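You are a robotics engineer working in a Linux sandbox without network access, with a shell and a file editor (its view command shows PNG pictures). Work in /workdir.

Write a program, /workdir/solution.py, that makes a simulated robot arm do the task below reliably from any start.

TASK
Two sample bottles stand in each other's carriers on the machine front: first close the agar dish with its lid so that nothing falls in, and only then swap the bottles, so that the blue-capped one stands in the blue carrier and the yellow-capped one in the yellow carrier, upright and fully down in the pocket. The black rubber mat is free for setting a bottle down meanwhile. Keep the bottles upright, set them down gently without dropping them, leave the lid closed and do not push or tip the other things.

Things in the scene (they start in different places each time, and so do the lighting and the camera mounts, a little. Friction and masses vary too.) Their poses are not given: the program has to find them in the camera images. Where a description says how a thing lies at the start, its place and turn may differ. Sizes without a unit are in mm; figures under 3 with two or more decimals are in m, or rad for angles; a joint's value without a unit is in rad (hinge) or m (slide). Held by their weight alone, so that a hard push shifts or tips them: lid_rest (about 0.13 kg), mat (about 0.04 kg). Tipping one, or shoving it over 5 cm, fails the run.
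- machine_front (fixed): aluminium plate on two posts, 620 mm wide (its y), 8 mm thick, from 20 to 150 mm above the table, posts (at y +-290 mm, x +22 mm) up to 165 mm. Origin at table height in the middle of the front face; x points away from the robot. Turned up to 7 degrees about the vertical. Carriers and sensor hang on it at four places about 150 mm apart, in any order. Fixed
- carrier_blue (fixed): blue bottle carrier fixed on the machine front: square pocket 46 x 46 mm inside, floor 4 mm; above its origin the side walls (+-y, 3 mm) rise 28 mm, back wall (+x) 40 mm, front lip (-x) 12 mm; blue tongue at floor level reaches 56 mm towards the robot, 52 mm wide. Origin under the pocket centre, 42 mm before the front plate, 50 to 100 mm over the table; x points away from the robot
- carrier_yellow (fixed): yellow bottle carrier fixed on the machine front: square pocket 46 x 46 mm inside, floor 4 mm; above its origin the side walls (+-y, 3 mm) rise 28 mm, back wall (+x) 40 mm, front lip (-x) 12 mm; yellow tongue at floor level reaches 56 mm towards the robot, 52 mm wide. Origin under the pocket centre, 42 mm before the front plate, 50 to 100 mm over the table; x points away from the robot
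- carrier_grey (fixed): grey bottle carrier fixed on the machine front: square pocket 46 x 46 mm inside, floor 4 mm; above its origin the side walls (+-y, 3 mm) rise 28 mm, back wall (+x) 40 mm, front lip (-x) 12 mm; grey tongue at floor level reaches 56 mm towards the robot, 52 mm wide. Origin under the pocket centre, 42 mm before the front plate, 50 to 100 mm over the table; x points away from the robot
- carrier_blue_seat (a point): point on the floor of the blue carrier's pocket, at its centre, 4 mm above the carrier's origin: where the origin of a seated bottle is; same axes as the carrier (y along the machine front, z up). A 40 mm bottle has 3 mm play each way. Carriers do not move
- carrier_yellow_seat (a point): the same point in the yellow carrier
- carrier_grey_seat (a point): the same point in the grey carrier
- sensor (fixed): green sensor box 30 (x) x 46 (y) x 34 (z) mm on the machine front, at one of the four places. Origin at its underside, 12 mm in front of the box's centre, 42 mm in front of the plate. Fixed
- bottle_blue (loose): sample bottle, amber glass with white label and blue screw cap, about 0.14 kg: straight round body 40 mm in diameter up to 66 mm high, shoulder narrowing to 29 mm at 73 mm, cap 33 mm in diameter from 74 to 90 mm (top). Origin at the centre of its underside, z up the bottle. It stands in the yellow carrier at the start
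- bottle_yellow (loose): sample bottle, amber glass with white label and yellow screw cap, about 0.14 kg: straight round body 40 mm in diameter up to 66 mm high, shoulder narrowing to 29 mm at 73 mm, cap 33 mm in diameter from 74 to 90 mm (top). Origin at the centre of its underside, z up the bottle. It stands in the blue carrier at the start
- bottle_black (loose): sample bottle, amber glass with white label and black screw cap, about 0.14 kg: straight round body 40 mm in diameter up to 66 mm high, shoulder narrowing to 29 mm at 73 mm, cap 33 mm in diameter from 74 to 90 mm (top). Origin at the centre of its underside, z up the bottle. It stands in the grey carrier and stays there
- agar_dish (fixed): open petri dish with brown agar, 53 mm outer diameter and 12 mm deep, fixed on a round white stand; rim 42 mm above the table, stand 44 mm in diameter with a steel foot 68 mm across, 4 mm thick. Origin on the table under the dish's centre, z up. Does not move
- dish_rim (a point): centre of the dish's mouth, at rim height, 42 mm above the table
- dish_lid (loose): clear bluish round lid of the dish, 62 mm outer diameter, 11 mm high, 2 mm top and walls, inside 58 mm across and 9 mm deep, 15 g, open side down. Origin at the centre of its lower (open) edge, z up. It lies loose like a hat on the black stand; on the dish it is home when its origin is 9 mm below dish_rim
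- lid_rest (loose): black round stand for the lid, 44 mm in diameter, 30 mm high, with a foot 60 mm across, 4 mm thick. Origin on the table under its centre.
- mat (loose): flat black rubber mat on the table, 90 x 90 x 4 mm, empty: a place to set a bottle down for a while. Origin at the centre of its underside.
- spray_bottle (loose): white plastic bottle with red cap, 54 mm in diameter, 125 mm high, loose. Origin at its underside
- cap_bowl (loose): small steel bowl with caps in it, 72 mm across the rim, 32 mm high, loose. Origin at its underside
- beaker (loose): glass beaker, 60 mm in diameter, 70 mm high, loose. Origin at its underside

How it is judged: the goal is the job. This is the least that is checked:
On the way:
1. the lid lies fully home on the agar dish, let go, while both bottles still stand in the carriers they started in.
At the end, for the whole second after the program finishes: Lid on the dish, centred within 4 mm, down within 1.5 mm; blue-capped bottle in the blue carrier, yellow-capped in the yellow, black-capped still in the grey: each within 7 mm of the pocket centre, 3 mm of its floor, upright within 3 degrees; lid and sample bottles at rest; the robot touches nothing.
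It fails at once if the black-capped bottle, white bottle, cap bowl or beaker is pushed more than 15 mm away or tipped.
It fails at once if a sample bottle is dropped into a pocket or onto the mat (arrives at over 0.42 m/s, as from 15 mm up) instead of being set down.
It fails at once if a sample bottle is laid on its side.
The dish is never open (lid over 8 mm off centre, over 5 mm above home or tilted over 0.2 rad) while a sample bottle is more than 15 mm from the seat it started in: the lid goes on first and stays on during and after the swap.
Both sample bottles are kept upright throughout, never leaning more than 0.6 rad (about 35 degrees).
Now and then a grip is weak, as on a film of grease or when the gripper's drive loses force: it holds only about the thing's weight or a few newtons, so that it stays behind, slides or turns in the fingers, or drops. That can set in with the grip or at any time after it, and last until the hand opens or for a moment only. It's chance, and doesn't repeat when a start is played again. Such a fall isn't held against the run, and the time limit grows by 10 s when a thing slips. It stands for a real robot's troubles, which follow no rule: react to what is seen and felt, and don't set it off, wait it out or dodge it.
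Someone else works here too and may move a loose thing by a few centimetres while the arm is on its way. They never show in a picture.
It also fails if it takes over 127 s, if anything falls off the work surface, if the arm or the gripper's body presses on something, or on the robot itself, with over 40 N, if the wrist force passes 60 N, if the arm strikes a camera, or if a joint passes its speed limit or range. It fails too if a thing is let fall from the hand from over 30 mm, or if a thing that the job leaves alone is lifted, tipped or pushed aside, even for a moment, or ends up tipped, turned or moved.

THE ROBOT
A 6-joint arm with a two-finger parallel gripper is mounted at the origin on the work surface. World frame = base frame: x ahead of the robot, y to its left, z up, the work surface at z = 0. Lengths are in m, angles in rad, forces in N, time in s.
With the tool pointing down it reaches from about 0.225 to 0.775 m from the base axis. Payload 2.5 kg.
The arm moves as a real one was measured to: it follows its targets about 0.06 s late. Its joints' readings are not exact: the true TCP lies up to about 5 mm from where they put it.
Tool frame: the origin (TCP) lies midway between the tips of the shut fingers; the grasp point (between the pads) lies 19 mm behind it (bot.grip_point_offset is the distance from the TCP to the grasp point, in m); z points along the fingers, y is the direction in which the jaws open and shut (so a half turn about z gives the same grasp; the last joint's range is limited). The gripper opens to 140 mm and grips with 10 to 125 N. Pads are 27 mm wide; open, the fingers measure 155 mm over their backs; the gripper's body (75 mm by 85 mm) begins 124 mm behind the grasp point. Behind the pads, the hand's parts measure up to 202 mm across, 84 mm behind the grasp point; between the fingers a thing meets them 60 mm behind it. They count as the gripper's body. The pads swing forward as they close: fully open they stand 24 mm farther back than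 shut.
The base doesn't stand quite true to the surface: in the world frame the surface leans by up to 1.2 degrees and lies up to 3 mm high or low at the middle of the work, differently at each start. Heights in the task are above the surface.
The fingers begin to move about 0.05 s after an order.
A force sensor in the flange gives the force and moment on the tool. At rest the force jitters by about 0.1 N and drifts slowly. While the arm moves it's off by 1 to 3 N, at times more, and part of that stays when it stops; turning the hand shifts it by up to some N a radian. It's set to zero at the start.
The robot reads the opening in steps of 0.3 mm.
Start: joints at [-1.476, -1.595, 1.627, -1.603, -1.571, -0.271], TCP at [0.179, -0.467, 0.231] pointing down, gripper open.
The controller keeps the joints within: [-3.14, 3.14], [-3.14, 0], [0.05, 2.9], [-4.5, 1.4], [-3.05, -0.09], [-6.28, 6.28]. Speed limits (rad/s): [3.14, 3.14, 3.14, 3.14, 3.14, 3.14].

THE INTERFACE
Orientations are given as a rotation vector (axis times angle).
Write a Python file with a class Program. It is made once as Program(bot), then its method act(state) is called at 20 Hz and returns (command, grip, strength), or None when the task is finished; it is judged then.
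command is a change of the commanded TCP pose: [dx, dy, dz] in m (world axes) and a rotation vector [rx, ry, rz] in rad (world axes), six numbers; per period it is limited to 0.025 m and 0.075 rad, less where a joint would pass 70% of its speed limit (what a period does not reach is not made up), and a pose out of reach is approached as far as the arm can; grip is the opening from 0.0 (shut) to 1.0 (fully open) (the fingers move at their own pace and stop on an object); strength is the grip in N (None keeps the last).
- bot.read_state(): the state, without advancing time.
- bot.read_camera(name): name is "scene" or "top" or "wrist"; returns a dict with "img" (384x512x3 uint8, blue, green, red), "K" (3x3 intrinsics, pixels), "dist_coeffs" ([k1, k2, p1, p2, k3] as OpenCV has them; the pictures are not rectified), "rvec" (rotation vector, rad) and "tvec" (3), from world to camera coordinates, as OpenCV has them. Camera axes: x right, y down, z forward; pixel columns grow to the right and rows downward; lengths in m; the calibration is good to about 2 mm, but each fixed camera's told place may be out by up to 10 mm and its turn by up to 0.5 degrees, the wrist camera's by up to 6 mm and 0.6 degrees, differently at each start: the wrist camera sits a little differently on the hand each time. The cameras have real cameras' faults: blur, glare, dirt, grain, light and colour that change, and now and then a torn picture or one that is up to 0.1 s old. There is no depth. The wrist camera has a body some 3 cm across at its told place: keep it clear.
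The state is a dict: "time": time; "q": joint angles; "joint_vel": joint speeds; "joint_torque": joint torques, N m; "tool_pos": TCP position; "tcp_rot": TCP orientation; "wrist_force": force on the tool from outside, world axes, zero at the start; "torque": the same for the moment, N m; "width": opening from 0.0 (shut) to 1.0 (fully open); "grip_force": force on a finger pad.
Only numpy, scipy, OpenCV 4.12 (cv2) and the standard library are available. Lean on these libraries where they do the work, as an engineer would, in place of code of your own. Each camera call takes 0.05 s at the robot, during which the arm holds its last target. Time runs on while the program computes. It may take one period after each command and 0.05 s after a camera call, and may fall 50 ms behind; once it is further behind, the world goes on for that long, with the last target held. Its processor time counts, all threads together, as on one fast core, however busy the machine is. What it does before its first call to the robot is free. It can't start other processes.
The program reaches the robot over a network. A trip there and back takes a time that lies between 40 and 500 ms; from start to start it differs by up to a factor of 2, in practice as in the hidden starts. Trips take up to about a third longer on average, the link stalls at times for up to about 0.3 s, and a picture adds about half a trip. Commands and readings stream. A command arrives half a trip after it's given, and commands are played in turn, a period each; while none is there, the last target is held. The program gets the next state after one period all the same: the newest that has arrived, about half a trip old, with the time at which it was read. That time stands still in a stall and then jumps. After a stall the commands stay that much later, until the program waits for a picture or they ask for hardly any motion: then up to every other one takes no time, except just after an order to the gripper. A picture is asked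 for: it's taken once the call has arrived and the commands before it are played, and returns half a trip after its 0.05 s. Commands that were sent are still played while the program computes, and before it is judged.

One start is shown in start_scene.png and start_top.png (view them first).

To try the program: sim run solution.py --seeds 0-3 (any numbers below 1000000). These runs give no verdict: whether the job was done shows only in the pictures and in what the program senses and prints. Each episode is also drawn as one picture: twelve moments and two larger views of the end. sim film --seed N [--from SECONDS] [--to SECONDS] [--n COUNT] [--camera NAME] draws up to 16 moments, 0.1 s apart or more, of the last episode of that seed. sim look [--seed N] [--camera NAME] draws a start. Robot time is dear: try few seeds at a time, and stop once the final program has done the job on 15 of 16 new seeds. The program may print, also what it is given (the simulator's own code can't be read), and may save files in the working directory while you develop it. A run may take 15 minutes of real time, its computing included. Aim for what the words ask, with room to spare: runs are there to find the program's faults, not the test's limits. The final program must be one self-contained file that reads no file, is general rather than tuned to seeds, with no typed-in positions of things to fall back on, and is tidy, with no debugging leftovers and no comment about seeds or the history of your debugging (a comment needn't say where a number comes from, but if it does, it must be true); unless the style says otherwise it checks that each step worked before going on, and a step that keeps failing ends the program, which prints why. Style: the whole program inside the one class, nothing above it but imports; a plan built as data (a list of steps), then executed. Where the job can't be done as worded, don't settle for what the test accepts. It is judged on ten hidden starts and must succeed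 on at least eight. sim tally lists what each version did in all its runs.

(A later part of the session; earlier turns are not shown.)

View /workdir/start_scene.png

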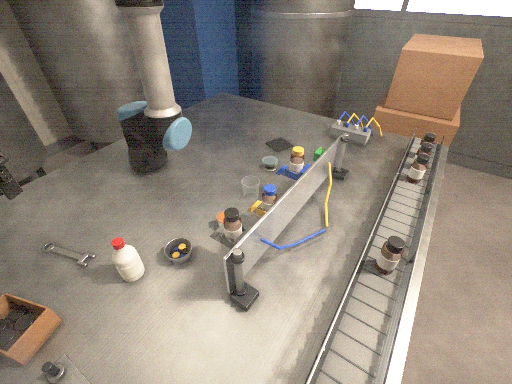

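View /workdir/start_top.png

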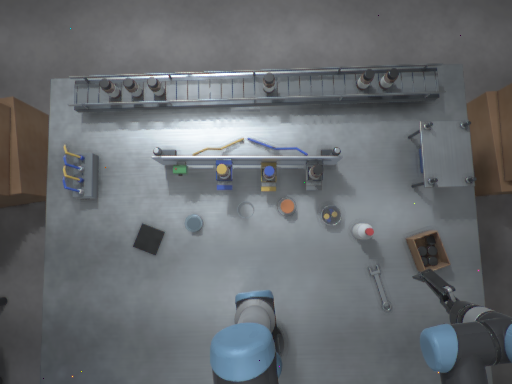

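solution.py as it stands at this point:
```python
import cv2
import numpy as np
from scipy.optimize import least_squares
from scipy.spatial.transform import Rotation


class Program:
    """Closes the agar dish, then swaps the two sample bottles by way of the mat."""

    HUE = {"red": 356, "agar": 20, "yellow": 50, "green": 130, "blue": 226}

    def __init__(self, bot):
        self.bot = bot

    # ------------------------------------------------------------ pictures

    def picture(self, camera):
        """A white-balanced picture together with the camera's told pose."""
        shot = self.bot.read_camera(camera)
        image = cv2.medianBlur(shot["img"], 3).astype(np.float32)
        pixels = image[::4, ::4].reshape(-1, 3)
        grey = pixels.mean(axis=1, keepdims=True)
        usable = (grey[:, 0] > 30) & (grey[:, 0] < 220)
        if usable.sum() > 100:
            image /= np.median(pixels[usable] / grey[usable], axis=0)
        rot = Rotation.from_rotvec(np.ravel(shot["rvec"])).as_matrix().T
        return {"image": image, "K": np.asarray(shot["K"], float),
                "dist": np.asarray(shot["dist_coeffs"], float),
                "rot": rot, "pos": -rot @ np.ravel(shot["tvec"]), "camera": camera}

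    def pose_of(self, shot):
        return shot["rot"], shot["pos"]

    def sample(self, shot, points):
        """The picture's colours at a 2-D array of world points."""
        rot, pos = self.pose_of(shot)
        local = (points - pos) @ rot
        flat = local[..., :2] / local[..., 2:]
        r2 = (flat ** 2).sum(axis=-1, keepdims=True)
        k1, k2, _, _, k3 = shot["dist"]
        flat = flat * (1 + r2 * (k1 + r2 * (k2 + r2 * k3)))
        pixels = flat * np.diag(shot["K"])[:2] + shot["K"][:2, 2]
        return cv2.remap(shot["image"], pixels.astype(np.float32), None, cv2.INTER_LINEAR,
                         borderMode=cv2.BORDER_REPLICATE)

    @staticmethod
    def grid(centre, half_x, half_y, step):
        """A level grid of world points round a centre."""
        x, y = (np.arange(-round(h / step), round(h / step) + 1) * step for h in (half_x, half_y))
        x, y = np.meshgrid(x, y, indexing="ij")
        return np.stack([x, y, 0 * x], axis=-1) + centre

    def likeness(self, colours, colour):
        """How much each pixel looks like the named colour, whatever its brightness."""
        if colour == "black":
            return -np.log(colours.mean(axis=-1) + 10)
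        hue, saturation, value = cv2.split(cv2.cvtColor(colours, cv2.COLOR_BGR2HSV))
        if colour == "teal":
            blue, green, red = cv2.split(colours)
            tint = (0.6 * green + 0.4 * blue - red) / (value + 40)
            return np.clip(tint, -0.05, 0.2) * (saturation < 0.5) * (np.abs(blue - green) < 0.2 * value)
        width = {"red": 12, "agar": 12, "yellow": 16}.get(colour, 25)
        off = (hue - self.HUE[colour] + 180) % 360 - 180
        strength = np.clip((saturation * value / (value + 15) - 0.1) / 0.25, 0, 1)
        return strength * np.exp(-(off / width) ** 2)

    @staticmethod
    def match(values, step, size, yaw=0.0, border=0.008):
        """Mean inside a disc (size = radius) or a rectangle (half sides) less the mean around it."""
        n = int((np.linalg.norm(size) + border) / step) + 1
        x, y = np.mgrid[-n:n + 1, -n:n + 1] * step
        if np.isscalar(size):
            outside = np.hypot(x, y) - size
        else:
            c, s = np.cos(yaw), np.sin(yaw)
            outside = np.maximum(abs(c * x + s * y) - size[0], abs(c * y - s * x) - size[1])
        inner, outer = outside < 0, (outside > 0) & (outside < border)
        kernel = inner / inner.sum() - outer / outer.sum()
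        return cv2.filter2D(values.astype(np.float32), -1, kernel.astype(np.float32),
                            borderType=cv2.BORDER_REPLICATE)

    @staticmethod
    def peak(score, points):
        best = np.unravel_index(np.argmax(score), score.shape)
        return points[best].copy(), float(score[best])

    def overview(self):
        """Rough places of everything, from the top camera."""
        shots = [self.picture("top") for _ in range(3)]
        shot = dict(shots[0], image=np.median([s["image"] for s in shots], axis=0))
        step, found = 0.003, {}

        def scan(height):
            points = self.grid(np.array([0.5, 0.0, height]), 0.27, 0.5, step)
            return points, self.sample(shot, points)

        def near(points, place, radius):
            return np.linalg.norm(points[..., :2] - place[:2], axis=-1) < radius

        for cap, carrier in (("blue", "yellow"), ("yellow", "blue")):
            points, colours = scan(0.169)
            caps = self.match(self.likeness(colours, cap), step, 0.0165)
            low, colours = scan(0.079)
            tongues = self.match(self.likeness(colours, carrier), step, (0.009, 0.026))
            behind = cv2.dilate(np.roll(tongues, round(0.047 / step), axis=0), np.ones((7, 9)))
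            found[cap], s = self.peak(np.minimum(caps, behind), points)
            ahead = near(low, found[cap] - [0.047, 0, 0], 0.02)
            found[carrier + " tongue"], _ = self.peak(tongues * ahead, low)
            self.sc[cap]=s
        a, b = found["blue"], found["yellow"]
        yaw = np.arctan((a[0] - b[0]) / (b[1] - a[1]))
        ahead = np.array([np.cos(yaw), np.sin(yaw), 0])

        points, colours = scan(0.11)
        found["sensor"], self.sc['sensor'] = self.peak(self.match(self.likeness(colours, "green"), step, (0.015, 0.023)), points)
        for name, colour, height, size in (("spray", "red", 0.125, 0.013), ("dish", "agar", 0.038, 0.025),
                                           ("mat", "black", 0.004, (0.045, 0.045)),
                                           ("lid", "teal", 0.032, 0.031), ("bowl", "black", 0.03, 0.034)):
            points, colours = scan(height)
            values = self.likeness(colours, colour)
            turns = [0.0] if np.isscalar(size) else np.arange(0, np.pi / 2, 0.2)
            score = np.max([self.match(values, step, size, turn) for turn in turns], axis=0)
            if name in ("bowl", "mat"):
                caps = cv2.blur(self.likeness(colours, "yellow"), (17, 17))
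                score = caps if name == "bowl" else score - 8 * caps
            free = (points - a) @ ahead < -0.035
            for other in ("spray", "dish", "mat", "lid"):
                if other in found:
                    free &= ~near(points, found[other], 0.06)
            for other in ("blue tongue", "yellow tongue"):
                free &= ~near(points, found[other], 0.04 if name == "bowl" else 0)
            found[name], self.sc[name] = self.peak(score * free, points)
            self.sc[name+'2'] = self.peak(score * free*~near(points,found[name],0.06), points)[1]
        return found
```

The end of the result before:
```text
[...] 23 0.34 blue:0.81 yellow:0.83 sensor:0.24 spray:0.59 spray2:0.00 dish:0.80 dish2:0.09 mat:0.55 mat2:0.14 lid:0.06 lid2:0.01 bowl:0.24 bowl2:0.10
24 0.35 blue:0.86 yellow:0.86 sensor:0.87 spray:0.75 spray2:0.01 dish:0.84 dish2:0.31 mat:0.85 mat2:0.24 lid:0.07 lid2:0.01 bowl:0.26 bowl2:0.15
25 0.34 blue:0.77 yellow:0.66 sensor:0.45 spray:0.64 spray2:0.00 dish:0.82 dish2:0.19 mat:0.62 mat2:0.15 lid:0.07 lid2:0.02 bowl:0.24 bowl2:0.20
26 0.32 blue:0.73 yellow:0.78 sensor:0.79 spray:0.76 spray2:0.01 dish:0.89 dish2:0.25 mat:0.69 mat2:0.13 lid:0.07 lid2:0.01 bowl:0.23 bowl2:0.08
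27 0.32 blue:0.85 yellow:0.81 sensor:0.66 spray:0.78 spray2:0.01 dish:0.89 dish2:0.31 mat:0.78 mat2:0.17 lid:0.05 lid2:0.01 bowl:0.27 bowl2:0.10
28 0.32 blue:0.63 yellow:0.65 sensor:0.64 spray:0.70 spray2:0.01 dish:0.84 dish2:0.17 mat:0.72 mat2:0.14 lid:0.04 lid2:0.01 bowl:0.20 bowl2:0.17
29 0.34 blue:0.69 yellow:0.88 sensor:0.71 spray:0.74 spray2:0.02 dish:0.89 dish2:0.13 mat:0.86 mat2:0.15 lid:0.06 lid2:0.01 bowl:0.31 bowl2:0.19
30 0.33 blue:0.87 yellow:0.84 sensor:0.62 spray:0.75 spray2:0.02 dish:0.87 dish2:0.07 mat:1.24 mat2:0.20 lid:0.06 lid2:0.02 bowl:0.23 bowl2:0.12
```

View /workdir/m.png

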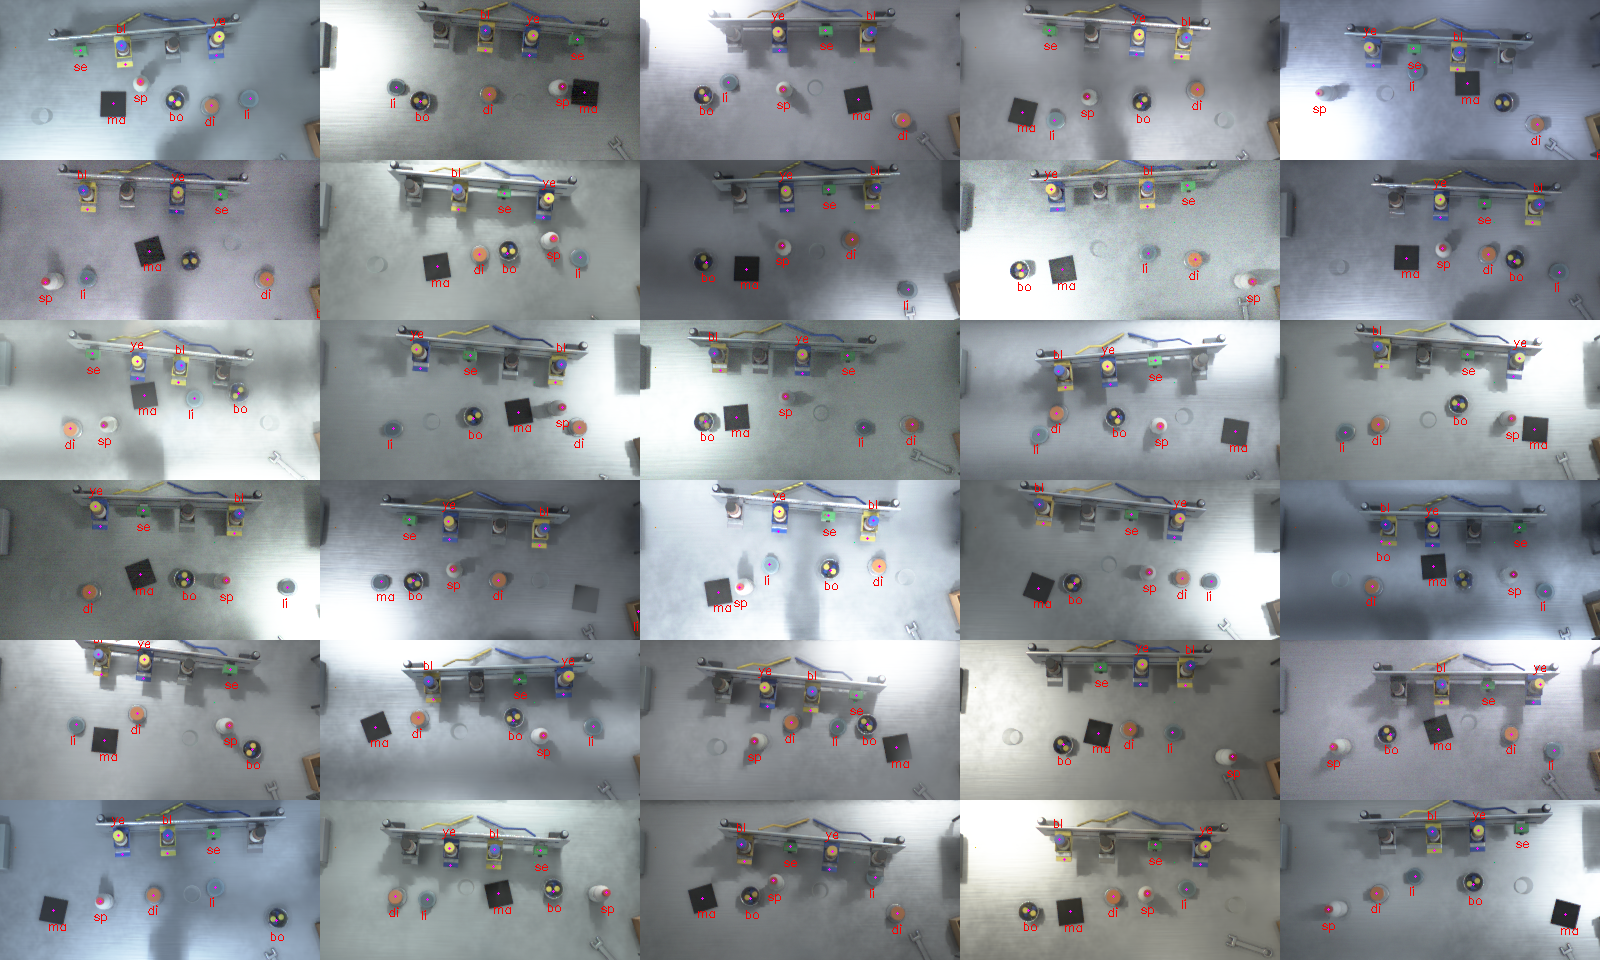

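```bash
cd /workdir; cat > solution.py <<'E'
from functools import partial

import cv2
import numpy as np
from scipy.optimize import least_squares
from scipy.spatial.transform import Rotation


class Program:
    """Closes the agar dish, then swaps the two sample bottles by way of the mat.

    The top camera gives rough places. The wrist camera gives exact ones: outlines are fitted
    in several views, and the places are adjusted together with the camera's seat on the hand.
    Things are set down by feel. Lengths are in m; the hand always points straight down.
    """

    class Failure(Exception):
        """A step did not work."""

    PERIOD = 0.05
    ATTEMPTS = 4
    FULL_OPENING = 0.14
    UP = np.array([0.0, 0.0, 1.0])
    HUE = {"red": 356, "agar": 20, "yellow": 50, "green": 130, "blue": 226}
    CONTRAST = {"agar": (-1, 0, 1), "yellow": (-1, 0.5, 0.5), "blue": (1, -0.5, -0.5),
                "teal": (0.4, 0.6, -1), "black": (-0.33, -0.33, -0.33)}
    # Landmarks: colour, radius or half sides, and the depth of a side wall that blurs the outline.
    MARKS = {"dish": ("agar", 0.025, 0.0),
             "lid": ("teal", 0.031, 0.0),
             "mat": ("black", (0.045, 0.045), 0.0),
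             "blue cap": ("blue", 0.0165, 0.016),
             "yellow cap": ("yellow", 0.0165, 0.016),
             "blue tongue": ("blue", (0.008, 0.026), 0.0),
             "yellow tongue": ("yellow", (0.008, 0.026), 0.0)}
    # Heights of landmarks above the table, and the carriers' tongue seen from their seat.
    AGAR_HEIGHT, LID_HEIGHT, LID_HOME_HEIGHT = 0.036, 0.027, 0.039
    TONGUE_REACH = 0.048
    BOTTLE_HEIGHT = 0.09
    # Grips: width of the thing, opening round it, force, and depth of the TCP below the landmark.
    LID_GRIP = (0.062, 0.078, 12.0, 0.015)
    BOTTLE_GRIP = (0.04, 0.062, 20.0, 0.054)
    # TCP heights that clear the loose things, the machine, and both with a bottle in hand.
    LOW, HIGH, CARRY = 0.15, 0.23, 0.27
    TOUCH_FORCE = 4.0

    def __init__(self, bot):
        self.bot = bot
        self.plan = [
            ("find everything", self.find_everything),
            ("measure the dish", self.measure_dish),
            ("close the dish", self.close_dish),
            ("measure the mat", self.measure_mat),
            ("measure the blue carrier", partial(self.measure_carrier, "blue")),
            ("measure the yellow carrier", partial(self.measure_carrier, "yellow")),
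            ("blue bottle to the mat", partial(self.transfer, "blue", "mat")),
            ("yellow bottle to its carrier", partial(self.transfer, "yellow", "yellow")),
            ("blue bottle to its carrier", partial(self.transfer, "blue", "blue")),
        ]
        self.state = bot.read_state()
        tool = Rotation.from_rotvec(self.state["tcp_rot"]).as_matrix()
        self.pos, self.yaw = np.array(self.state["tool_pos"], float), np.arctan2(tool[1, 0], tool[0, 0])
        self.opening, self.strength = self.FULL_OPENING, None
        self.place, self.prior, self.sightings = {}, {}, []
        self.mount = np.zeros(6)
        self.obstacles = {}
        self.stands_in = {"blue": "yellow", "yellow": "blue"}
        self.machine_yaw = self.mat_yaw = 0.0
        self.camera_offset = None
        self.script = self.execute()

    def act(self, state):
        self.state = state
        return next(self.script, None)

    def execute(self):
        for name, step in self.plan:
            for attempt in range(1, self.ATTEMPTS + 1):
                try:
                    yield from step()
                    break
                except self.Failure as why:
                    print(f"{name}, attempt {attempt}: {why}")
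            else:
                print(f"Giving up: cannot {name}.")
                return
        print("Done: the dish is closed and the bottles are swapped.")

    # ------------------------------------------------------------------ steps

    def find_everything(self):
        shot = self.picture("wrist")
        self.camera_offset = (shot["pos"] - self.pos) @ self.turn(self.yaw)
        for name, place in self.overview().items():
            self.expect(name, place, (0.02, 0.02, 0.03))
        self.machine_yaw = self.yaw_of_machine(self.place["blue cap"], self.place["yellow cap"])
        yield from self.wait(1)

    def measure_dish(self):
        """Views of the dish with the hand turned and shifted also calibrate the wrist camera."""
        first, last = -1.0, self.facing()
        views = [(first, 0.0, 0.07, 0.28), (first, -0.02, -0.07, 0.0),
                 (last, 0.0, 0.08, 0.0), (last, 0.0, -0.08, 0.0), (last, -0.06, 0.0, 0.28)]
        shots = yield from self.survey(["dish"], views, 0.04)
        self.note_neighbours("dish", shots)

    def measure_mat(self):
        yaw = self.facing()
        side = np.sign(self.place["mat"][1] - self.pos[1])
        views = [(yaw, 0.0, 0.07 * side, 0.0), (yaw, 0.0, -0.07 * side, 0.0)]
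        shots = yield from self.survey(["mat"], views, 0.07)
        self.note_neighbours("mat", shots)

    def measure_carrier(self, carrier):
        cap = next(f"{bottle} cap" for bottle, spot in self.stands_in.items() if spot == carrier)
        tongue, yaw = f"{carrier} tongue", self.facing()
        side = np.sign(self.place[tongue][1] - self.pos[1])
        views = [(yaw, -0.02, 0.05 * side, 0.0), (yaw, -0.02, -0.05 * side, 0.0)]
        yield from self.survey([tongue, cap], views, 0.025)
        if all(self.count(f"{colour} tongue") for colour in self.stands_in):
            self.machine_yaw = self.yaw_of_machine(self.place["blue tongue"], self.place["yellow tongue"])

    def close_dish(self):
        yield from self.pick_lid()
        yield from self.put_lid()
        yield from self.check_lid()

    def pick_lid(self):
        side = np.sign(self.place["lid"][1] - self.pos[1])
        views = [(self.facing(), -0.03, 0.07 * side, 0.0), (self.facing(), -0.03, -0.07 * side, 0.0)]
        shots = yield from self.survey(["lid"], views, 0.07)
        self.note_neighbours("lid", shots)
        yield from self.pick("lid", self.LID_GRIP, 0.02)

    def put_lid(self):
        _, opening, _, depth = self.LID_GRIP
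        held = self.lid_in_hand()
        home = self.place["dish"] + (self.LID_HOME_HEIGHT - self.AGAR_HEIGHT) * self.UP
        yaw, entry = self.way_in("dish", home - depth * self.UP, self.LID_GRIP)
        target = home - self.turn(yaw) @ held
        yield from self.travel(target + entry + 0.03 * self.UP, yaw)
        yield from self.settle()
        self.sight("dish", self.picture("wrist"), 0.008)
        yield from self.move(target + 0.015 * self.UP, speed=0.1)
        gap = yield from self.lower(target[2])
        yield from self.set_fingers(opening)
        yield from self.move(self.pos + entry, speed=0.1)

    def check_lid(self):
        home = self.place["dish"] + (self.LID_HOME_HEIGHT - self.AGAR_HEIGHT) * self.UP
        shot = yield from self.look(home, self.facing(), 0.0, 0.0, 0.0)
        found = self.outline(shot, "lid", home, 0.01)
        if found is None or np.linalg.norm(found[0] - home) > 0.004:
            raise self.Failure("the lid is not on the dish")

    def transfer(self, bottle, goal):
        cap = f"{bottle} cap"
        _, opening, _, depth = self.BOTTLE_GRIP
        yield from self.pick(cap, self.BOTTLE_GRIP, 0.02, self.stands_in[bottle] != "mat")
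        held = self.bottle_in_hand(cap)
        if goal == "mat":
            shot = yield from self.look(self.place["mat"], self.facing(), 0.0, 0.0, self.CARRY)
            self.sight("mat", shot, 0.07)
            seat = self.place["mat"]
            yaw, entry = self.way_in("mat", seat + (self.BOTTLE_HEIGHT - depth) * self.UP, self.BOTTLE_GRIP)
            clear = 0.012
        else:
            seat, yaw, entry, clear = self.seat(goal), self.facing(), np.zeros(3), 0.043
        top = seat + self.BOTTLE_HEIGHT * self.UP
        target = top - self.turn(yaw) @ held
        yield from self.travel(target + entry + (clear + 0.03) * self.UP, yaw, self.CARRY)
        yield from self.settle()
        shot = self.picture("wrist")
        if goal != "mat":
            self.sight(f"{goal} tongue", shot, 0.008)
            top = self.seat(goal) + self.BOTTLE_HEIGHT * self.UP
        held = self.bottle_in_hand(cap, shot)
        target = top - self.turn(yaw) @ held
        yield from self.move(target + clear * self.UP, speed=0.1)
        gap = yield from self.lower(target[2])
        yield from self.set_fingers(opening)
        self.stands_in[bottle] = goal
        self.expect(cap, top + gap * self.UP, (0.005, 0.005, 0.0005))
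        yield from self.move(self.pos + (depth + 0.02) * self.UP)
        yield from self.settle()
        self.sight(cap, self.picture("wrist"), 0.01)

    def pick(self, name, grip, hover, in_carrier=False):
        width, opening, force, depth = grip
        for _ in range(self.ATTEMPTS):
            target = self.place[name] - depth * self.UP
            yaw, entry = (self.facing(), np.zeros(3)) if in_carrier else self.way_in(name, target, grip)
            self.opening = opening
            yield from self.travel(self.place[name] + entry + hover * self.UP, yaw)
            yield from self.settle()
            if not self.sight(name, self.picture("wrist"), 0.01 if in_carrier else 0.06):
                raise self.Failure(f"the {name} is not under the hand")
            if np.linalg.norm(self.place[name] - depth * self.UP - target) < 0.008:
                break
        target = self.place[name] - depth * self.UP
        yield from self.move(np.append((target + entry)[:2], self.pos[2]))
        yield from self.move(target + entry, speed=0.12)
        yield from self.move(target, speed=0.08)
        yield from self.set_fingers(0.0, force)
        if abs(self.width() - width) > 0.004:
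            yield from self.set_fingers(opening)
            raise self.Failure(f"the fingers did not close on the {name}")
        if entry.any():
            yield from self.move(target + 0.013 * self.UP, speed=0.08)
            yield from self.move(self.pos + entry, speed=0.08)
        yield from self.move(self.pos + 0.06 * self.UP, speed=0.12)
        yield from self.settle()

    def lid_in_hand(self):
        """Where the lid is, from the TCP, in the hand's level axes."""
        found = self.outline(self.picture("wrist"), "lid", self.pos + self.LID_GRIP[3] * self.UP, 0.008)
        return np.array([0, 0, self.LID_GRIP[3]])

    def bottle_in_hand(self, cap, shot=None):
        found = self.outline(shot or self.picture("wrist"), cap, self.pos + self.BOTTLE_GRIP[3] * self.UP, 0.015)
        return np.array([0, 0, self.BOTTLE_GRIP[3]])

    # --------------------------------------------------------------- geometry

    @staticmethod
    def turn(yaw):
        return Rotation.from_euler("z", yaw).as_matrix()

    @staticmethod
    def yaw_of_machine(a, b):
        return np.arctan((a[0] - b[0]) / (b[1] - a[1]))

    def facing(self):
        """The hand's yaw with the jaws along the machine and the camera on the robot's side."""
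        return self.machine_yaw - np.pi

    def ahead(self):
        return self.turn(self.machine_yaw)[:, 0]

    def seat(self, carrier):
        return self.place[f"{carrier} tongue"] + self.TONGUE_REACH * self.ahead()

    def seats(self):
        """The coloured carriers' seats and the places where the grey one may hang, at its highest."""
        along = self.turn(self.machine_yaw)[:, 1]
        known = [self.seat("blue"), self.seat("yellow")]
        taken = [(place - known[0]) @ along for place in known + [self.place["sensor"]]]
        slots = np.mean([t - 0.15 * round(t / 0.15) for t in taken]) + 0.15 * np.arange(-3, 4)
        free = [s for s in slots if 0.075 < np.abs(s - taken).min() and np.abs(s - taken).max() < 0.525]
        return known + [np.append((known[0] + s * along)[:2], 0.104) for s in free]

    def surroundings(self, besides):
        """What the hand must keep clear of, as upright cylinders (place, radius, top)."""
        shapes = {"spray": (0.027, 0.125), "bowl": (0.036, 0.032), "dish": (0.034, 0.044),
                  "lid": (0.031, 0.032), "sensor": (0.03, 0.14)}
        things = [(self.place[name], *shape) for name, shape in shapes.items() if name != besides]
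        things += self.obstacles.values()
        axes = self.turn(self.machine_yaw)
        for seat in self.seats():
            things.append((seat, 0.03, seat[2] + self.BOTTLE_HEIGHT))
            things += [(seat + axes @ [-0.043, y, 0], 0.016, seat[2]) for y in (-0.013, 0.013)]
        return things

    def way_in(self, name, target, grip):
        """The yaw that leaves the hand most room at a target, and a way round an overhanging tongue."""
        width, opening, _, _ = grip
        overhang = 0.0
        for seat in self.seats():
            x, y, _ = (target - seat) @ self.turn(self.machine_yaw)
            if abs(y) < 0.04 + width / 2:
                overhang = max(overhang, x + 0.056 + width / 2 + 0.008)
        if overhang > 0:
            return self.facing(), -overhang * self.ahead()
        turns = np.radians(np.arange(-90, 91, 5))
        cost = 0.03 * np.abs(turns)
        for place, radius, top in self.surroundings(name):
            height = top + 0.01 - target[2]
            if height > 0:
                half_x = np.interp(height, [0.05, 0.08, 0.135, 0.145], [0.014, 0.02, 0.02, 0.04])
                half_y = opening / 2 + np.interp(height, [0.0, 0.045, 0.09], [0.008, 0.012, 0.038])
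                x, y, _ = np.abs(Rotation.from_euler("z", -self.facing() - turns).apply(place - target)).T
                room = np.hypot(np.maximum(x - half_x, 0), np.maximum(y - half_y, 0)) - radius
                cost += np.exp(-room / 0.008)
        return self.facing() + turns[np.argmin(cost)], np.zeros(3)

    def safe_height(self, *places):
        near = max((place - self.seat("blue")) @ self.ahead() for place in places) > -0.14
        return self.HIGH if near else self.LOW

    # ----------------------------------------------------------------- motion

    def command(self, shift=(0.0, 0.0, 0.0), twist=0.0):
        self.pos, self.yaw = self.pos + shift, self.yaw + twist
        return [*shift, 0.0, 0.0, twist], self.opening / self.FULL_OPENING, self.strength

    def wait(self, periods):
        for _ in range(periods):
            yield self.command()

    def settle(self):
        yield from self.wait(5)

    def move(self, target, yaw=None, speed=0.4):
        """A straight move that starts and ends softly; speed is its peak."""
        shift = target - self.pos
        twist = 0.0 if yaw is None else yaw - self.yaw
        length = np.linalg.norm(shift)
        if length < 1e-4 and abs(twist) < 1e-3:
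            return
        swing = abs(np.arctan2(target[1], target[0]) - np.arctan2(self.pos[1], self.pos[0]))
        duration = max(np.pi / 2 * max(length / speed, abs(twist) / 1.4, (abs(twist) + 1.3 * swing) / 2.0),
                       np.pi * np.sqrt(length / 3.0))
        phase = np.linspace(0, np.pi, int(duration / self.PERIOD) + 2)
        for share in np.diff(-np.cos(phase)) / 2:
            yield self.command(shift * share, twist * share)

    def travel(self, target, yaw, height=0.0, opening=None):
        """Up, across and down, unless the target is right beside the hand."""
        if np.linalg.norm((target - self.pos)[:2]) > 0.008 or abs(yaw - self.yaw) > 0.05:
            height = max(height, self.safe_height(self.pos, target))
            if self.pos[2] < height:
                yield from self.move(np.append(self.pos[:2], height))
            self.opening = opening or self.opening
            yield from self.move(np.append(target[:2], max(height, target[2])), yaw)
        yield from self.move(target, yaw, 0.3)

    def width(self):
        return self.state["width"] * self.FULL_OPENING

    def set_fingers(self, opening, strength=None):
        """Orders the fingers and waits until they have moved and stopped."""
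        self.opening, self.strength = opening, strength
        start, widths = self.width(), {}
        for _ in range(50):
            yield self.command()
            widths[self.state["time"]] = self.width()
            recent = list(widths.values())[-4:]
            if len(recent) == 4 and np.ptp(recent) < 0.0007 and abs(recent[-1] - start) > 0.003:
                return

    def lower(self, level):
        """Lowers the hand until it feels a touch; returns how far above the level that was."""
        yield from self.wait(6)
        forces, touch = [], None
        bottom = level - 0.007
        while touch is None and self.state["tool_pos"][2] > bottom + 0.0003:
            speed = 0.018 if self.pos[2] > level + 0.008 else 0.01
            yield self.command(-np.clip(self.pos[2] - bottom, 0, speed * self.PERIOD) * self.UP)
            forces.append(self.state["wrist_force"][2])
            if len(forces) > 4 and forces[-1] - np.median(forces[-20:]) > self.TOUCH_FORCE:
                touch = self.state["tool_pos"][2]
        if touch is None:
            return bottom - level
        yield self.command((touch - self.pos[2]) * self.UP)
        return touch - level

    # -------------------------------------------------------------- landmarks

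    def look(self, place, yaw, back, side, height):
        """A wrist picture from above a place, which lies (back, side) from the camera in hand axes."""
        target = place - self.turn(yaw) @ (self.camera_offset + [back, side, 0])
        target[2] = max(height, self.safe_height(self.pos, target))
        yield from self.travel(target, yaw, opening=self.FULL_OPENING if self.opening else None)
        yield from self.settle()
        return self.picture("wrist")

    def survey(self, names, views, search):
        shots = []
        for view in views:
            shots.append((yield from self.look(self.place[names[0]], *view)))
            for name in names:
                self.sight(name, shots[-1], search)
        for name in names:
            if self.count(name) < max(2, len(views) - 1):
                raise self.Failure(f"the {name} was not seen well enough")
        return shots

    def count(self, name):
        return sum(sighting[0] == name for sighting in self.sightings)

    def expect(self, name, place, spread):
        """Forgets the sightings of a landmark and starts afresh from a guess."""
        self.sightings = [sighting for sighting in self.sightings if sighting[0] != name]
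        self.place[name], self.prior[name] = place, (place, np.array(spread))

    def sight(self, name, shot, search):
        """Adds what a picture shows of a landmark to its estimate; False if it shows nothing."""
        found = self.outline(shot, name, self.place[name], search)
        if found is None:
            return False
        if self.count(name) >= 2 and np.linalg.norm(found[0] - self.place[name]) > 0.006 and search > 0.05:
            self.expect(name, found[0], (0.02, 0.02, 0.001))
        rot, pos = self.pose_of(shot)
        local = (found[0] - pos) @ rot
        self.sightings.append((name, shot["rot"], shot["pos"], local[:2] / local[2]))
        self.adjust()
        return True

    def adjust(self):
        """Bundle adjustment of the landmarks and of the wrist camera's seat on the hand."""
        seen, rots, centres, rays = map(np.array, zip(*self.sightings))
        names, index = np.unique(seen, return_inverse=True)
        guess = np.concatenate([np.zeros(6)] + [self.prior[name][0] for name in names])
        spread = np.concatenate([[0.006] * 3, [0.003] * 3] + [self.prior[name][1] for name in names])

        def residuals(scaled):
            x = guess + scaled * spread
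            local = np.einsum("ni,nij->nj", x[6:].reshape(-1, 3)[index] - centres, rots) - x[3:6]
            local = local @ cv2.Rodrigues(x[:3])[0]
            return np.concatenate([(local[:, :2] / local[:, 2:] - rays).ravel() / 0.001, scaled])

        start = np.concatenate([self.mount] + [self.place[name] for name in names])
        fit = least_squares(residuals, (start - guess) / spread, loss="soft_l1", f_scale=2.0,
                            ftol=1e-4, max_nfev=25)
        x = guess + fit.x * spread
        self.mount = x[:6]
        self.place.update(zip(map(str, names), x[6:].reshape(-1, 3)))
        self.res = fit.fun[:2*len(seen)].reshape(-1,2)

    def note_neighbours(self, name, shots):
        """Looks for the rim of the glass beaker round a landmark."""
        step, radius = 0.002, 0.03
        points = self.grid(np.append(self.place[name][:2], 0.07), 0.15, 0.15, step)
        x, y = np.mgrid[-18:19, -18:19] * step
        ring = np.exp(-((np.hypot(x, y) - radius) / 0.002) ** 2)
        ring = ring * np.exp(2j * np.arctan2(y, x)) / ring.sum()
        score = 0
        for shot in shots:
            grey = cv2.GaussianBlur(-self.likeness(self.sample(shot, points), "black"), (0, 0), 0.7)
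            slope = np.gradient(grey, axis=0) + 1j * np.gradient(grey, axis=1)
            edges = slope ** 2 / (np.abs(slope) ** 2 + 0.005 ** 2)
            score += cv2.filter2D(edges.real, -1, ring.real) + cv2.filter2D(edges.imag, -1, ring.imag)
        for other in ("dish", "lid", "bowl", "spray"):
            score *= ~self.near(points, self.place[other], 0.06)
        place, strength = self.peak(score / len(shots), points)
        self.beak=(place,strength)
        if strength > 0.25:
            self.obstacles[name] = (place, radius, 0.07)

    # --------------------------------------------------------------- pictures

    def picture(self, camera):
        """A white-balanced picture together with the camera's told pose."""
        shot = self.bot.read_camera(camera)
        image = cv2.medianBlur(shot["img"], 3).astype(np.float32)
        pixels = image[::4, ::4].reshape(-1, 3)
        grey = pixels.mean(axis=1, keepdims=True)
        usable = (grey[:, 0] > 30) & (grey[:, 0] < 220)
        if usable.sum() > 100:
            image /= np.median(pixels[usable] / grey[usable], axis=0)
        rot = Rotation.from_rotvec(np.ravel(shot["rvec"])).as_matrix().T
        return {"camera": camera, "image": image, "K": np.asarray(shot["K"], float),
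                "dist": np.ravel(shot["dist_coeffs"]), "rot": rot, "pos": -rot @ np.ravel(shot["tvec"])}

    def pose_of(self, shot):
        mount = self.mount if shot["camera"] == "wrist" else np.zeros(6)
        return shot["rot"] @ cv2.Rodrigues(mount[:3])[0], shot["pos"] + shot["rot"] @ mount[3:]

    def sample(self, shot, points):
        """The picture's colours at a 2-D array of world points."""
        rot, pos = self.pose_of(shot)
        local = (points - pos) @ rot
        flat = local[..., :2] / local[..., 2:]
        r2 = (flat ** 2).sum(axis=-1, keepdims=True)
        k1, k2, _, _, k3 = shot["dist"]
        flat = flat * (1 + r2 * (k1 + r2 * (k2 + r2 * k3)))
        pixels = flat * np.diag(shot["K"])[:2] + shot["K"][:2, 2]
        return cv2.remap(shot["image"], pixels.astype(np.float32), None, cv2.INTER_LINEAR,
                         borderMode=cv2.BORDER_REPLICATE)

    @staticmethod
    def grid(centre, half_x, half_y, step):
        """A level grid of world points round a centre."""
        x, y = (np.arange(-round(half / step), round(half / step) + 1) * step for half in (half_x, half_y))
        x, y = np.meshgrid(x, y, indexing="ij")
        return np.stack([x, y, 0 * x], axis=-1) + centre

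    @staticmethod
    def near(points, place, radius):
        return np.linalg.norm(points[..., :2] - place[:2], axis=-1) < radius

    @staticmethod
    def peak(score, points):
        best = np.unravel_index(np.argmax(score), score.shape)
        return points[best].copy(), float(score[best])

    def likeness(self, colours, colour):
        """How much each pixel looks like the named colour, whatever its brightness."""
        if colour == "black":
            return -np.log(colours.mean(axis=-1) + 10)
        hue, saturation, value = cv2.split(cv2.cvtColor(colours, cv2.COLOR_BGR2HSV))
        if colour == "teal":
            tint = np.clip(colours @ self.CONTRAST["teal"] / (value + 40), -0.05, 0.2)
            return tint * (saturation < 0.5) * (np.abs(colours[..., 0] - colours[..., 1]) < 0.2 * value)
        tolerance = {"red": 12, "agar": 12, "yellow": 16}.get(colour, 25)
        off = (hue - self.HUE[colour] + 180) % 360 - 180
        strength = np.clip((saturation * value / (value + 15) - 0.1) / 0.25, 0, 1)
        return strength * np.exp(-(off / tolerance) ** 2)

    @staticmethod
    def match(values, step, size, yaw=0.0):
        """The mean just inside a disc (radius) or rectangle (half sides) less the mean just outside."""
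        n = int((np.linalg.norm(size) + 0.008) / step) + 1
        x, y = np.mgrid[-n:n + 1, -n:n + 1] * step
        if np.isscalar(size):
            outside = np.hypot(x, y) - size
        else:
            c, s = np.cos(yaw), np.sin(yaw)
            outside = np.maximum(abs(c * x + s * y) - size[0], abs(c * y - s * x) - size[1])
        inner, outer = (outside < 0) & (outside > -0.012), (outside > 0) & (outside < 0.008)
        kernel = inner / inner.sum() - outer / outer.sum()
        return cv2.filter2D(values.astype(np.float32), -1, kernel.astype(np.float32),
                            borderType=cv2.BORDER_REPLICATE)

    def overview(self):
        """Rough places of everything, from the top camera."""
        shots = [self.picture("top") for _ in range(3)]
        shot = dict(shots[0], image=np.median([each["image"] for each in shots], axis=0))
        step, found = 0.003, {}

        def scan(height):
            points = self.grid(np.array([0.5, 0.0, height]), 0.27, 0.5, step)
            return points, self.sample(shot, points)

        def keep(name, score, points, least):
            found[name], strength = self.peak(score, points)
            if strength < least:
                raise self.Failure(f"the top camera does not show the {name}")

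        (high, high_colours), (low, low_colours) = scan(0.169), scan(0.079)
        for bottle, carrier in self.stands_in.items():
            cap, tongue = f"{bottle} cap", f"{carrier} tongue"
            caps = self.match(self.likeness(high_colours, bottle), step, self.MARKS[cap][1])
            tongues = self.match(self.likeness(low_colours, carrier), step, self.MARKS[tongue][1])
            behind = cv2.dilate(np.roll(tongues, round(self.TONGUE_REACH / step), axis=0), np.ones((7, 9)))
            keep(cap, caps * (behind + 0.1), high, 0.03)
            keep(tongue, tongues * self.near(low, found[cap] - [self.TONGUE_REACH, 0, 0], 0.02), low, 0.0)
        ahead = self.turn(self.yaw_of_machine(found["blue cap"], found["yellow cap"]))[:, 0]
        points, colours = scan(0.11)
        keep("sensor", self.match(self.likeness(colours, "green"), step, (0.015, 0.023)), points, 0.0)

        loose = [("spray", "red", 0.125, 0.013, 0.1), ("dish", "agar", self.AGAR_HEIGHT, 0.025, 0.2),
                 ("lid", "teal", self.LID_HEIGHT, 0.031, 0.01), ("mat", "black", 0.004, (0.045, 0.045), 0.03),
                 ("bowl", "black", 0.03, 0.034, 0.0)]
        for k, (name, colour, height, size, least) in enumerate(loose):
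            points, colours = scan(height)
            values = self.likeness(colours, colour)
            turns = [0.0] if np.isscalar(size) else np.arange(0, np.pi / 2, 0.2)
            score = np.max([self.match(values, step, size, turn) for turn in turns], axis=0)
            if colour == "black":
                caps = cv2.blur(self.likeness(colours, "yellow"), (15, 15))
                score = score * caps if name == "bowl" else score - 8 * caps
            score *= (points - found["blue cap"]) @ ahead < -0.045
            for other in loose[:k]:
                score *= ~self.near(points, found[other[0]], 0.06)
            keep(name, score, points, least)
        return found

    def outline(self, shot, name, guess, search):
        """Fits a landmark's outline at the guess's height: its centre and growth, or None."""
        colour, size, wall = self.MARKS[name]
        step, half = 0.0015, search + np.linalg.norm(size) + 0.01
        points = self.grid(guess, half, half, step)
        values = self.likeness(self.sample(shot, points), colour)
        turns = np.arange(0, np.pi / 2, 0.1) if name == "mat" else [self.machine_yaw]
        inside = self.near(points, guess, search)
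        peaks = [(*self.peak(self.match(values, step, size, turn) * inside, points), turn) for turn in turns]
        centre, strength, turn = max(peaks, key=lambda peak: peak[1])
        self.dbg = dict(strength=strength)
        if strength < {"teal": 0.015, "black": 0.05}.get(colour, 0.15):
            return None

        if np.isscalar(size):
            normals = Rotation.from_euler("z", np.arange(64) * np.pi / 32).apply([1, 0, 0])
            rim = normals * size
        else:
            sides = [(n, np.dot(np.abs(n), (*size, 0)), np.dot(np.abs(n), (*size[::-1], 0)))
                     for n in np.array([(1, 0, 0), (0, 1, 0), (-1, 0, 0), (0, -1, 0)])]
            rim, normals = map(np.array, zip(*[
                (n * out + np.cross(self.UP, n) * t, n) for n, out, length in sides
                for t in np.linspace(0.004 - length, length - 0.004, 16)]))
        camera = self.pose_of(shot)[1]
        offsets = np.arange(-20, 21) * 0.00025
        growth = 0.0
        for _ in range(3):
            edge, out = rim @ self.turn(turn).T, normals @ self.turn(turn).T
            colours = self.sample(shot, (centre + edge + growth * out)[:, None] + out[:, None] * offsets[:, None])
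            profile = cv2.GaussianBlur(colours @ self.CONTRAST[colour], (0, 0), sigmaX=2.5, sigmaY=0.7)
            fall = -np.gradient(profile, axis=1)
            best = np.clip(fall.argmax(axis=1), 1, len(offsets) - 2)
            left, middle, right = (fall[np.arange(len(best)), best + k] for k in (-1, 0, 1))
            shift = offsets[best] + 0.00025 * np.clip((left - right) / (2 * (left + right) - 4 * middle - 1e-9), -1, 1)
            sight_line = (camera - centre - edge) / (camera[2] - centre[2])
            usable = (out * sight_line).sum(axis=1) * wall < 0.001
            clear = usable & (middle > 0.25 * np.percentile(middle, 75)) & (np.abs(shift) < 0.0045)
            if clear.sum() < 20:
                return None
            model = np.column_stack([out[:, :2], np.ones(len(out)), np.cross(edge, out)[:, 2] / 0.03])
            fit = least_squares(lambda x: (model @ x - shift * 1000)[clear], np.zeros(4),
                                jac=lambda x: model[clear], loss="cauchy", f_scale=0.4, ftol=1e-3)
            centre = centre + np.append(fit.x[:2], 0) / 1000
            growth += fit.x[2] / 1000
            turn += 0.0 if np.isscalar(size) else fit.x[3] / 30
        support = (np.abs(fit.fun) < 1.0).sum() / usable.sum()
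        self.dbg.update(support=support, growth=growth, turn=turn, pts=(centre + edge + growth * out + out*shift[:,None])[clear], rms=np.median(np.abs(fit.fun)))
        return (centre, growth) if support > 0.45 else None
E
cat > dev/wrap.py <<'E'

import pickle,glob,os,time
np.set_printoptions(precision=1,suppress=True,linewidth=200)
Base=Program
class Program(Base):
    def __init__(s,bot):
        s.log=[];s.trace=[];s.ev=[]
        class B:
            def read_state(_): return bot.read_state()
            def read_camera(_,n):
                c=bot.read_camera(n); s.log.append((n,c,bot.read_state())); return c
        super().__init__(B())
        s.plan=[(n,s.named(n,f)) for n,f in s.plan[:NSTEP]]
    def named(s,n,f):
        def g():
            s.say('== '+n); yield from f()
        return g
    def say(s,*a):
        t=f"{s.state['time']:.1f} "+' '.join(map(str,a)); s.ev.append(t)
        if a[0].startswith('=='): print(t)
    def outline(s,shot,name,guess,search):
        r=super().outline(shot,name,guess,search); d=s.dbg
        s.trace.append(('o',len(s.log)-1,name,guess.copy(),search,s.mount.copy(),s.machine_yaw,r,dict(d)))
        s.say('  outline',len(s.log)-1,name,None if r is None else ((r[0]-guess)@s.turn(s.yaw))*1e3,'str %.2f sup %.2f gr %.2f rms %.2f'%(d['strength'],d.get('support',0),d.get('growth',0)*1e3,d.get('rms',0)))
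        return r
    def sight(s,name,*a):
        r=super().sight(name,*a)
        if r: s.say('     ->',s.place[name]*1e3,'mount',s.mount*1e3,'res',s.res[-1])
        return r
    def note_neighbours(s,n,sh):
        super().note_neighbours(n,sh); s.say('  beaker',s.beak[0]*1e3,round(s.beak[1],2))
    def way_in(s,*a):
        r=super().way_in(*a); s.say('  way_in',a[0],round(np.degrees(r[0]-s.facing())),r[1]*1e3); return r
    def lower(s,*a):
        s.say('  lower start'); r=yield from super().lower(*a); s.say('== gap',None if r is None else round(r*1e3,1)); return r
    def set_fingers(s,*a):
        yield from super().set_fingers(*a); s.say('  fingers',a,round(s.width()*1e3,1),s.state['wrist_force'],round(s.state['grip_force'],1))
    def act(s,st):
        try: r=super().act(st)
        except Exception:
            import traceback; print(traceback.format_exc()); r=None
        s.trace.append(('s',st,s.pos.copy(),s.yaw,s.opening))
        if r is None or (st['time']>122 and not hasattr(s,'saved')):
            s.saved=1
            if r is None: s.log.append(('scene',s.bot.read_camera('scene'),st))
            fn=f'data/r_{np.sum(s.log[0][1]["img"][::7,::7].astype(int))%100000}_{int(time.time())%100000}'
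            pickle.dump((s.log,s.trace,s.sightings,s.place,s.mount),open(fn+'.pk','wb')); open(fn+'.txt','w').write('\n'.join(s.ev)+'\n'); print(fn)
        return r
E
cat > dev/run.sh <<'E'
cd /workdir; (cat solution.py; echo "NSTEP=${2:-99}"; cat dev/wrap.py) > dev/cur.py; sim run dev/cur.py --seeds $1
E
bash dev/run.sh 2; cat $(ls -t data/r_*.txt | head -1)
```

```text
seed 2: ran (49.12 s, 0.21 s of it while the program computed)
  peaks (forces smoothed over 0.04 s; joint_speed as a share of its limit): {'wrist_N': 28.65, 'joint_speed': 0.45}
  printed:
    0.0 == find everything
    1.8 == measure the dish
    12.2 == close the dish
    26.6 == gap 1.1
    close the dish, attempt 1: the lid is not on the dish
    29.4 == close the dish
    close the dish, attempt 2: the lid is not under the hand
    35.4 == close the dish
    close the dish, attempt 3: the lid is not under the hand
    41.4 == close the dish
    close the dish, attempt 4: the lid is not under the hand
    Giving up: cannot close the dish.
    data/r_25842_18172
seed 2 drawn, picture: /workdir/pics/film_3_2.png
1 run
0.0 == find everything
1.8 == measure the dish
4.2   outline 4 dish [  0.3 -10.5   0. ] str 0.87 sup 1.00 gr -0.89 rms 0.18
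4.2      -> [423.    3.5  33.3] mount [-0.  -0.4 -0.1 -0.2  0.  -0. ] res [-0.  0.]
5.7   outline 5 dish [-1.5  0.4  0. ] str 0.88 sup 1.00 gr -0.40 rms 0.21
5.7      -> [422.    6.   32.9] mount [-4.6 -0.3 -5.1 -0.2 -0.  -0. ] res [ 0.1 -0.3]
9.4   outline 6 dish [-13.1   4.5   0. ] str 0.86 sup 0.97 gr -0.42 rms 0.25
9.4      -> [427.    0.1  33.5] mount [ 0.1 -1.2 -8.4 -0.5 -5.6 -1. ] res [ 0.  -0.1]
10.9   outline 7 dish [ 2.1 -0.5  0. ] str 0.89 sup 1.00 gr -0.75 rms 0.23
10.9      -> [426.6   0.6  34.4] mount [-4.3 -4.9 -0.8  0.6 -6.9 -1.1] res [-0.2  0.9]
12.2   outline 8 dish [-0.5  0.9  0. ] str 0.84 sup 0.98 gr -0.71 rms 0.24
12.2      -> [426.6   0.5  34.5] mount [-2.5 -3.5 -2.2  0.2 -6.2 -1.1] res [ 1.3 -0.5]
12.2   beaker [ 398.6 -103.5   70. ] 0.54
12.2 == close the dish
14.7   outline 9 lid [ 1.7 11.   0. ] str 0.08 sup 0.88 gr 0.95 rms 0.45
14.7      -> [451.6 329.5  31.6] mount [-2.5 -3.5 -2.2  0.2 -6.2 -1. ] res [0. 0.]
16.1   outline 10 lid [ 0.2 -0.1  0. ] str 0.07 sup 0.89 gr 0.05 rms 0.31
16.1      -> [451.5 329.5  31.7] mount [-2.7 -3.6 -1.7  0.2 -6.3 -1. ] res [-0.   0.1]
16.1   beaker [319.5 397.5  70. ] 0.29
16.1   way_in lid 50 [0. 0. 0.]
18.4   outline 11 lid [-0.2 -0.1  0. ] str 0.07 sup 0.86 gr 0.46 rms 0.38
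18.4      -> [451.5 329.5  31.8] mount [-3.3 -3.7 -1.6  0.2 -6.6 -1. ] res [-0.  -0.1]
20.0   fingers (0.0, 12.0) 61.9 [-1.3 -1.4  0.6] 12.1
21.1   outline 12 lid [-0.9 -0.   0. ] str 0.06 sup 0.88 gr 0.73 rms 0.29
21.1   way_in dish 50 [0. 0. 0.]
24.2   outline 13 dish [-0.5 -1.3  0. ] str 0.26 sup 0.89 gr -0.67 rms 0.20
24.2      -> [426.6   0.8  34.6] mount [-4.4  0.1 -0.  -1.5 -6.9 -1. ] res [-1.4 -0.5]
24.8   lower start
26.6 == gap 1.1
27.3   fingers (0.078,) 78.1 [-1.6 -1.7 -0.5] 0.0
29.4   outline 14 lid None str -0.00 sup 0.00 gr 0.00 rms 0.00
29.4 == close the dish
31.6   outline 15 lid None str 0.00 sup 0.00 gr 0.00 rms 0.00
33.1   outline 16 lid None str 0.01 sup 0.00 gr 0.00 rms 0.00
33.1   beaker [301.7 475.1  70. ] 0.26
33.1   way_in lid 50 [0. 0. 0.]
35.4   outline 17 lid None str 0.01 sup 0.00 gr 0.00 rms 0.00
35.4 == close the dish
37.6   outline 18 lid None str 0.01 sup 0.00 gr 0.00 rms 0.00
39.1   outline 19 lid None str 0.00 sup 0.00 gr 0.00 rms 0.00
39.1   beaker [589.7 243.1  70. ] 0.3
39.1   way_in lid 50 [0. 0. 0.]
41.4   outline 20 lid None str 0.01 sup 0.00 gr 0.00 rms 0.00
41.4 == close the dish
43.8   outline 21 lid None str 0.01 sup 0.00 gr 0.00 rms 0.00
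44.6   outline 22 lid None str 0.01 sup 0.00 gr 0.00 rms 0.00
44.6   beaker [319.7 451.1  70. ] 0.32
44.6   way_in lid 50 [0. 0. 0.]
46.8   outline 23 lid None str 0.01 sup 0.00 gr 0.00 rms 0.00
```

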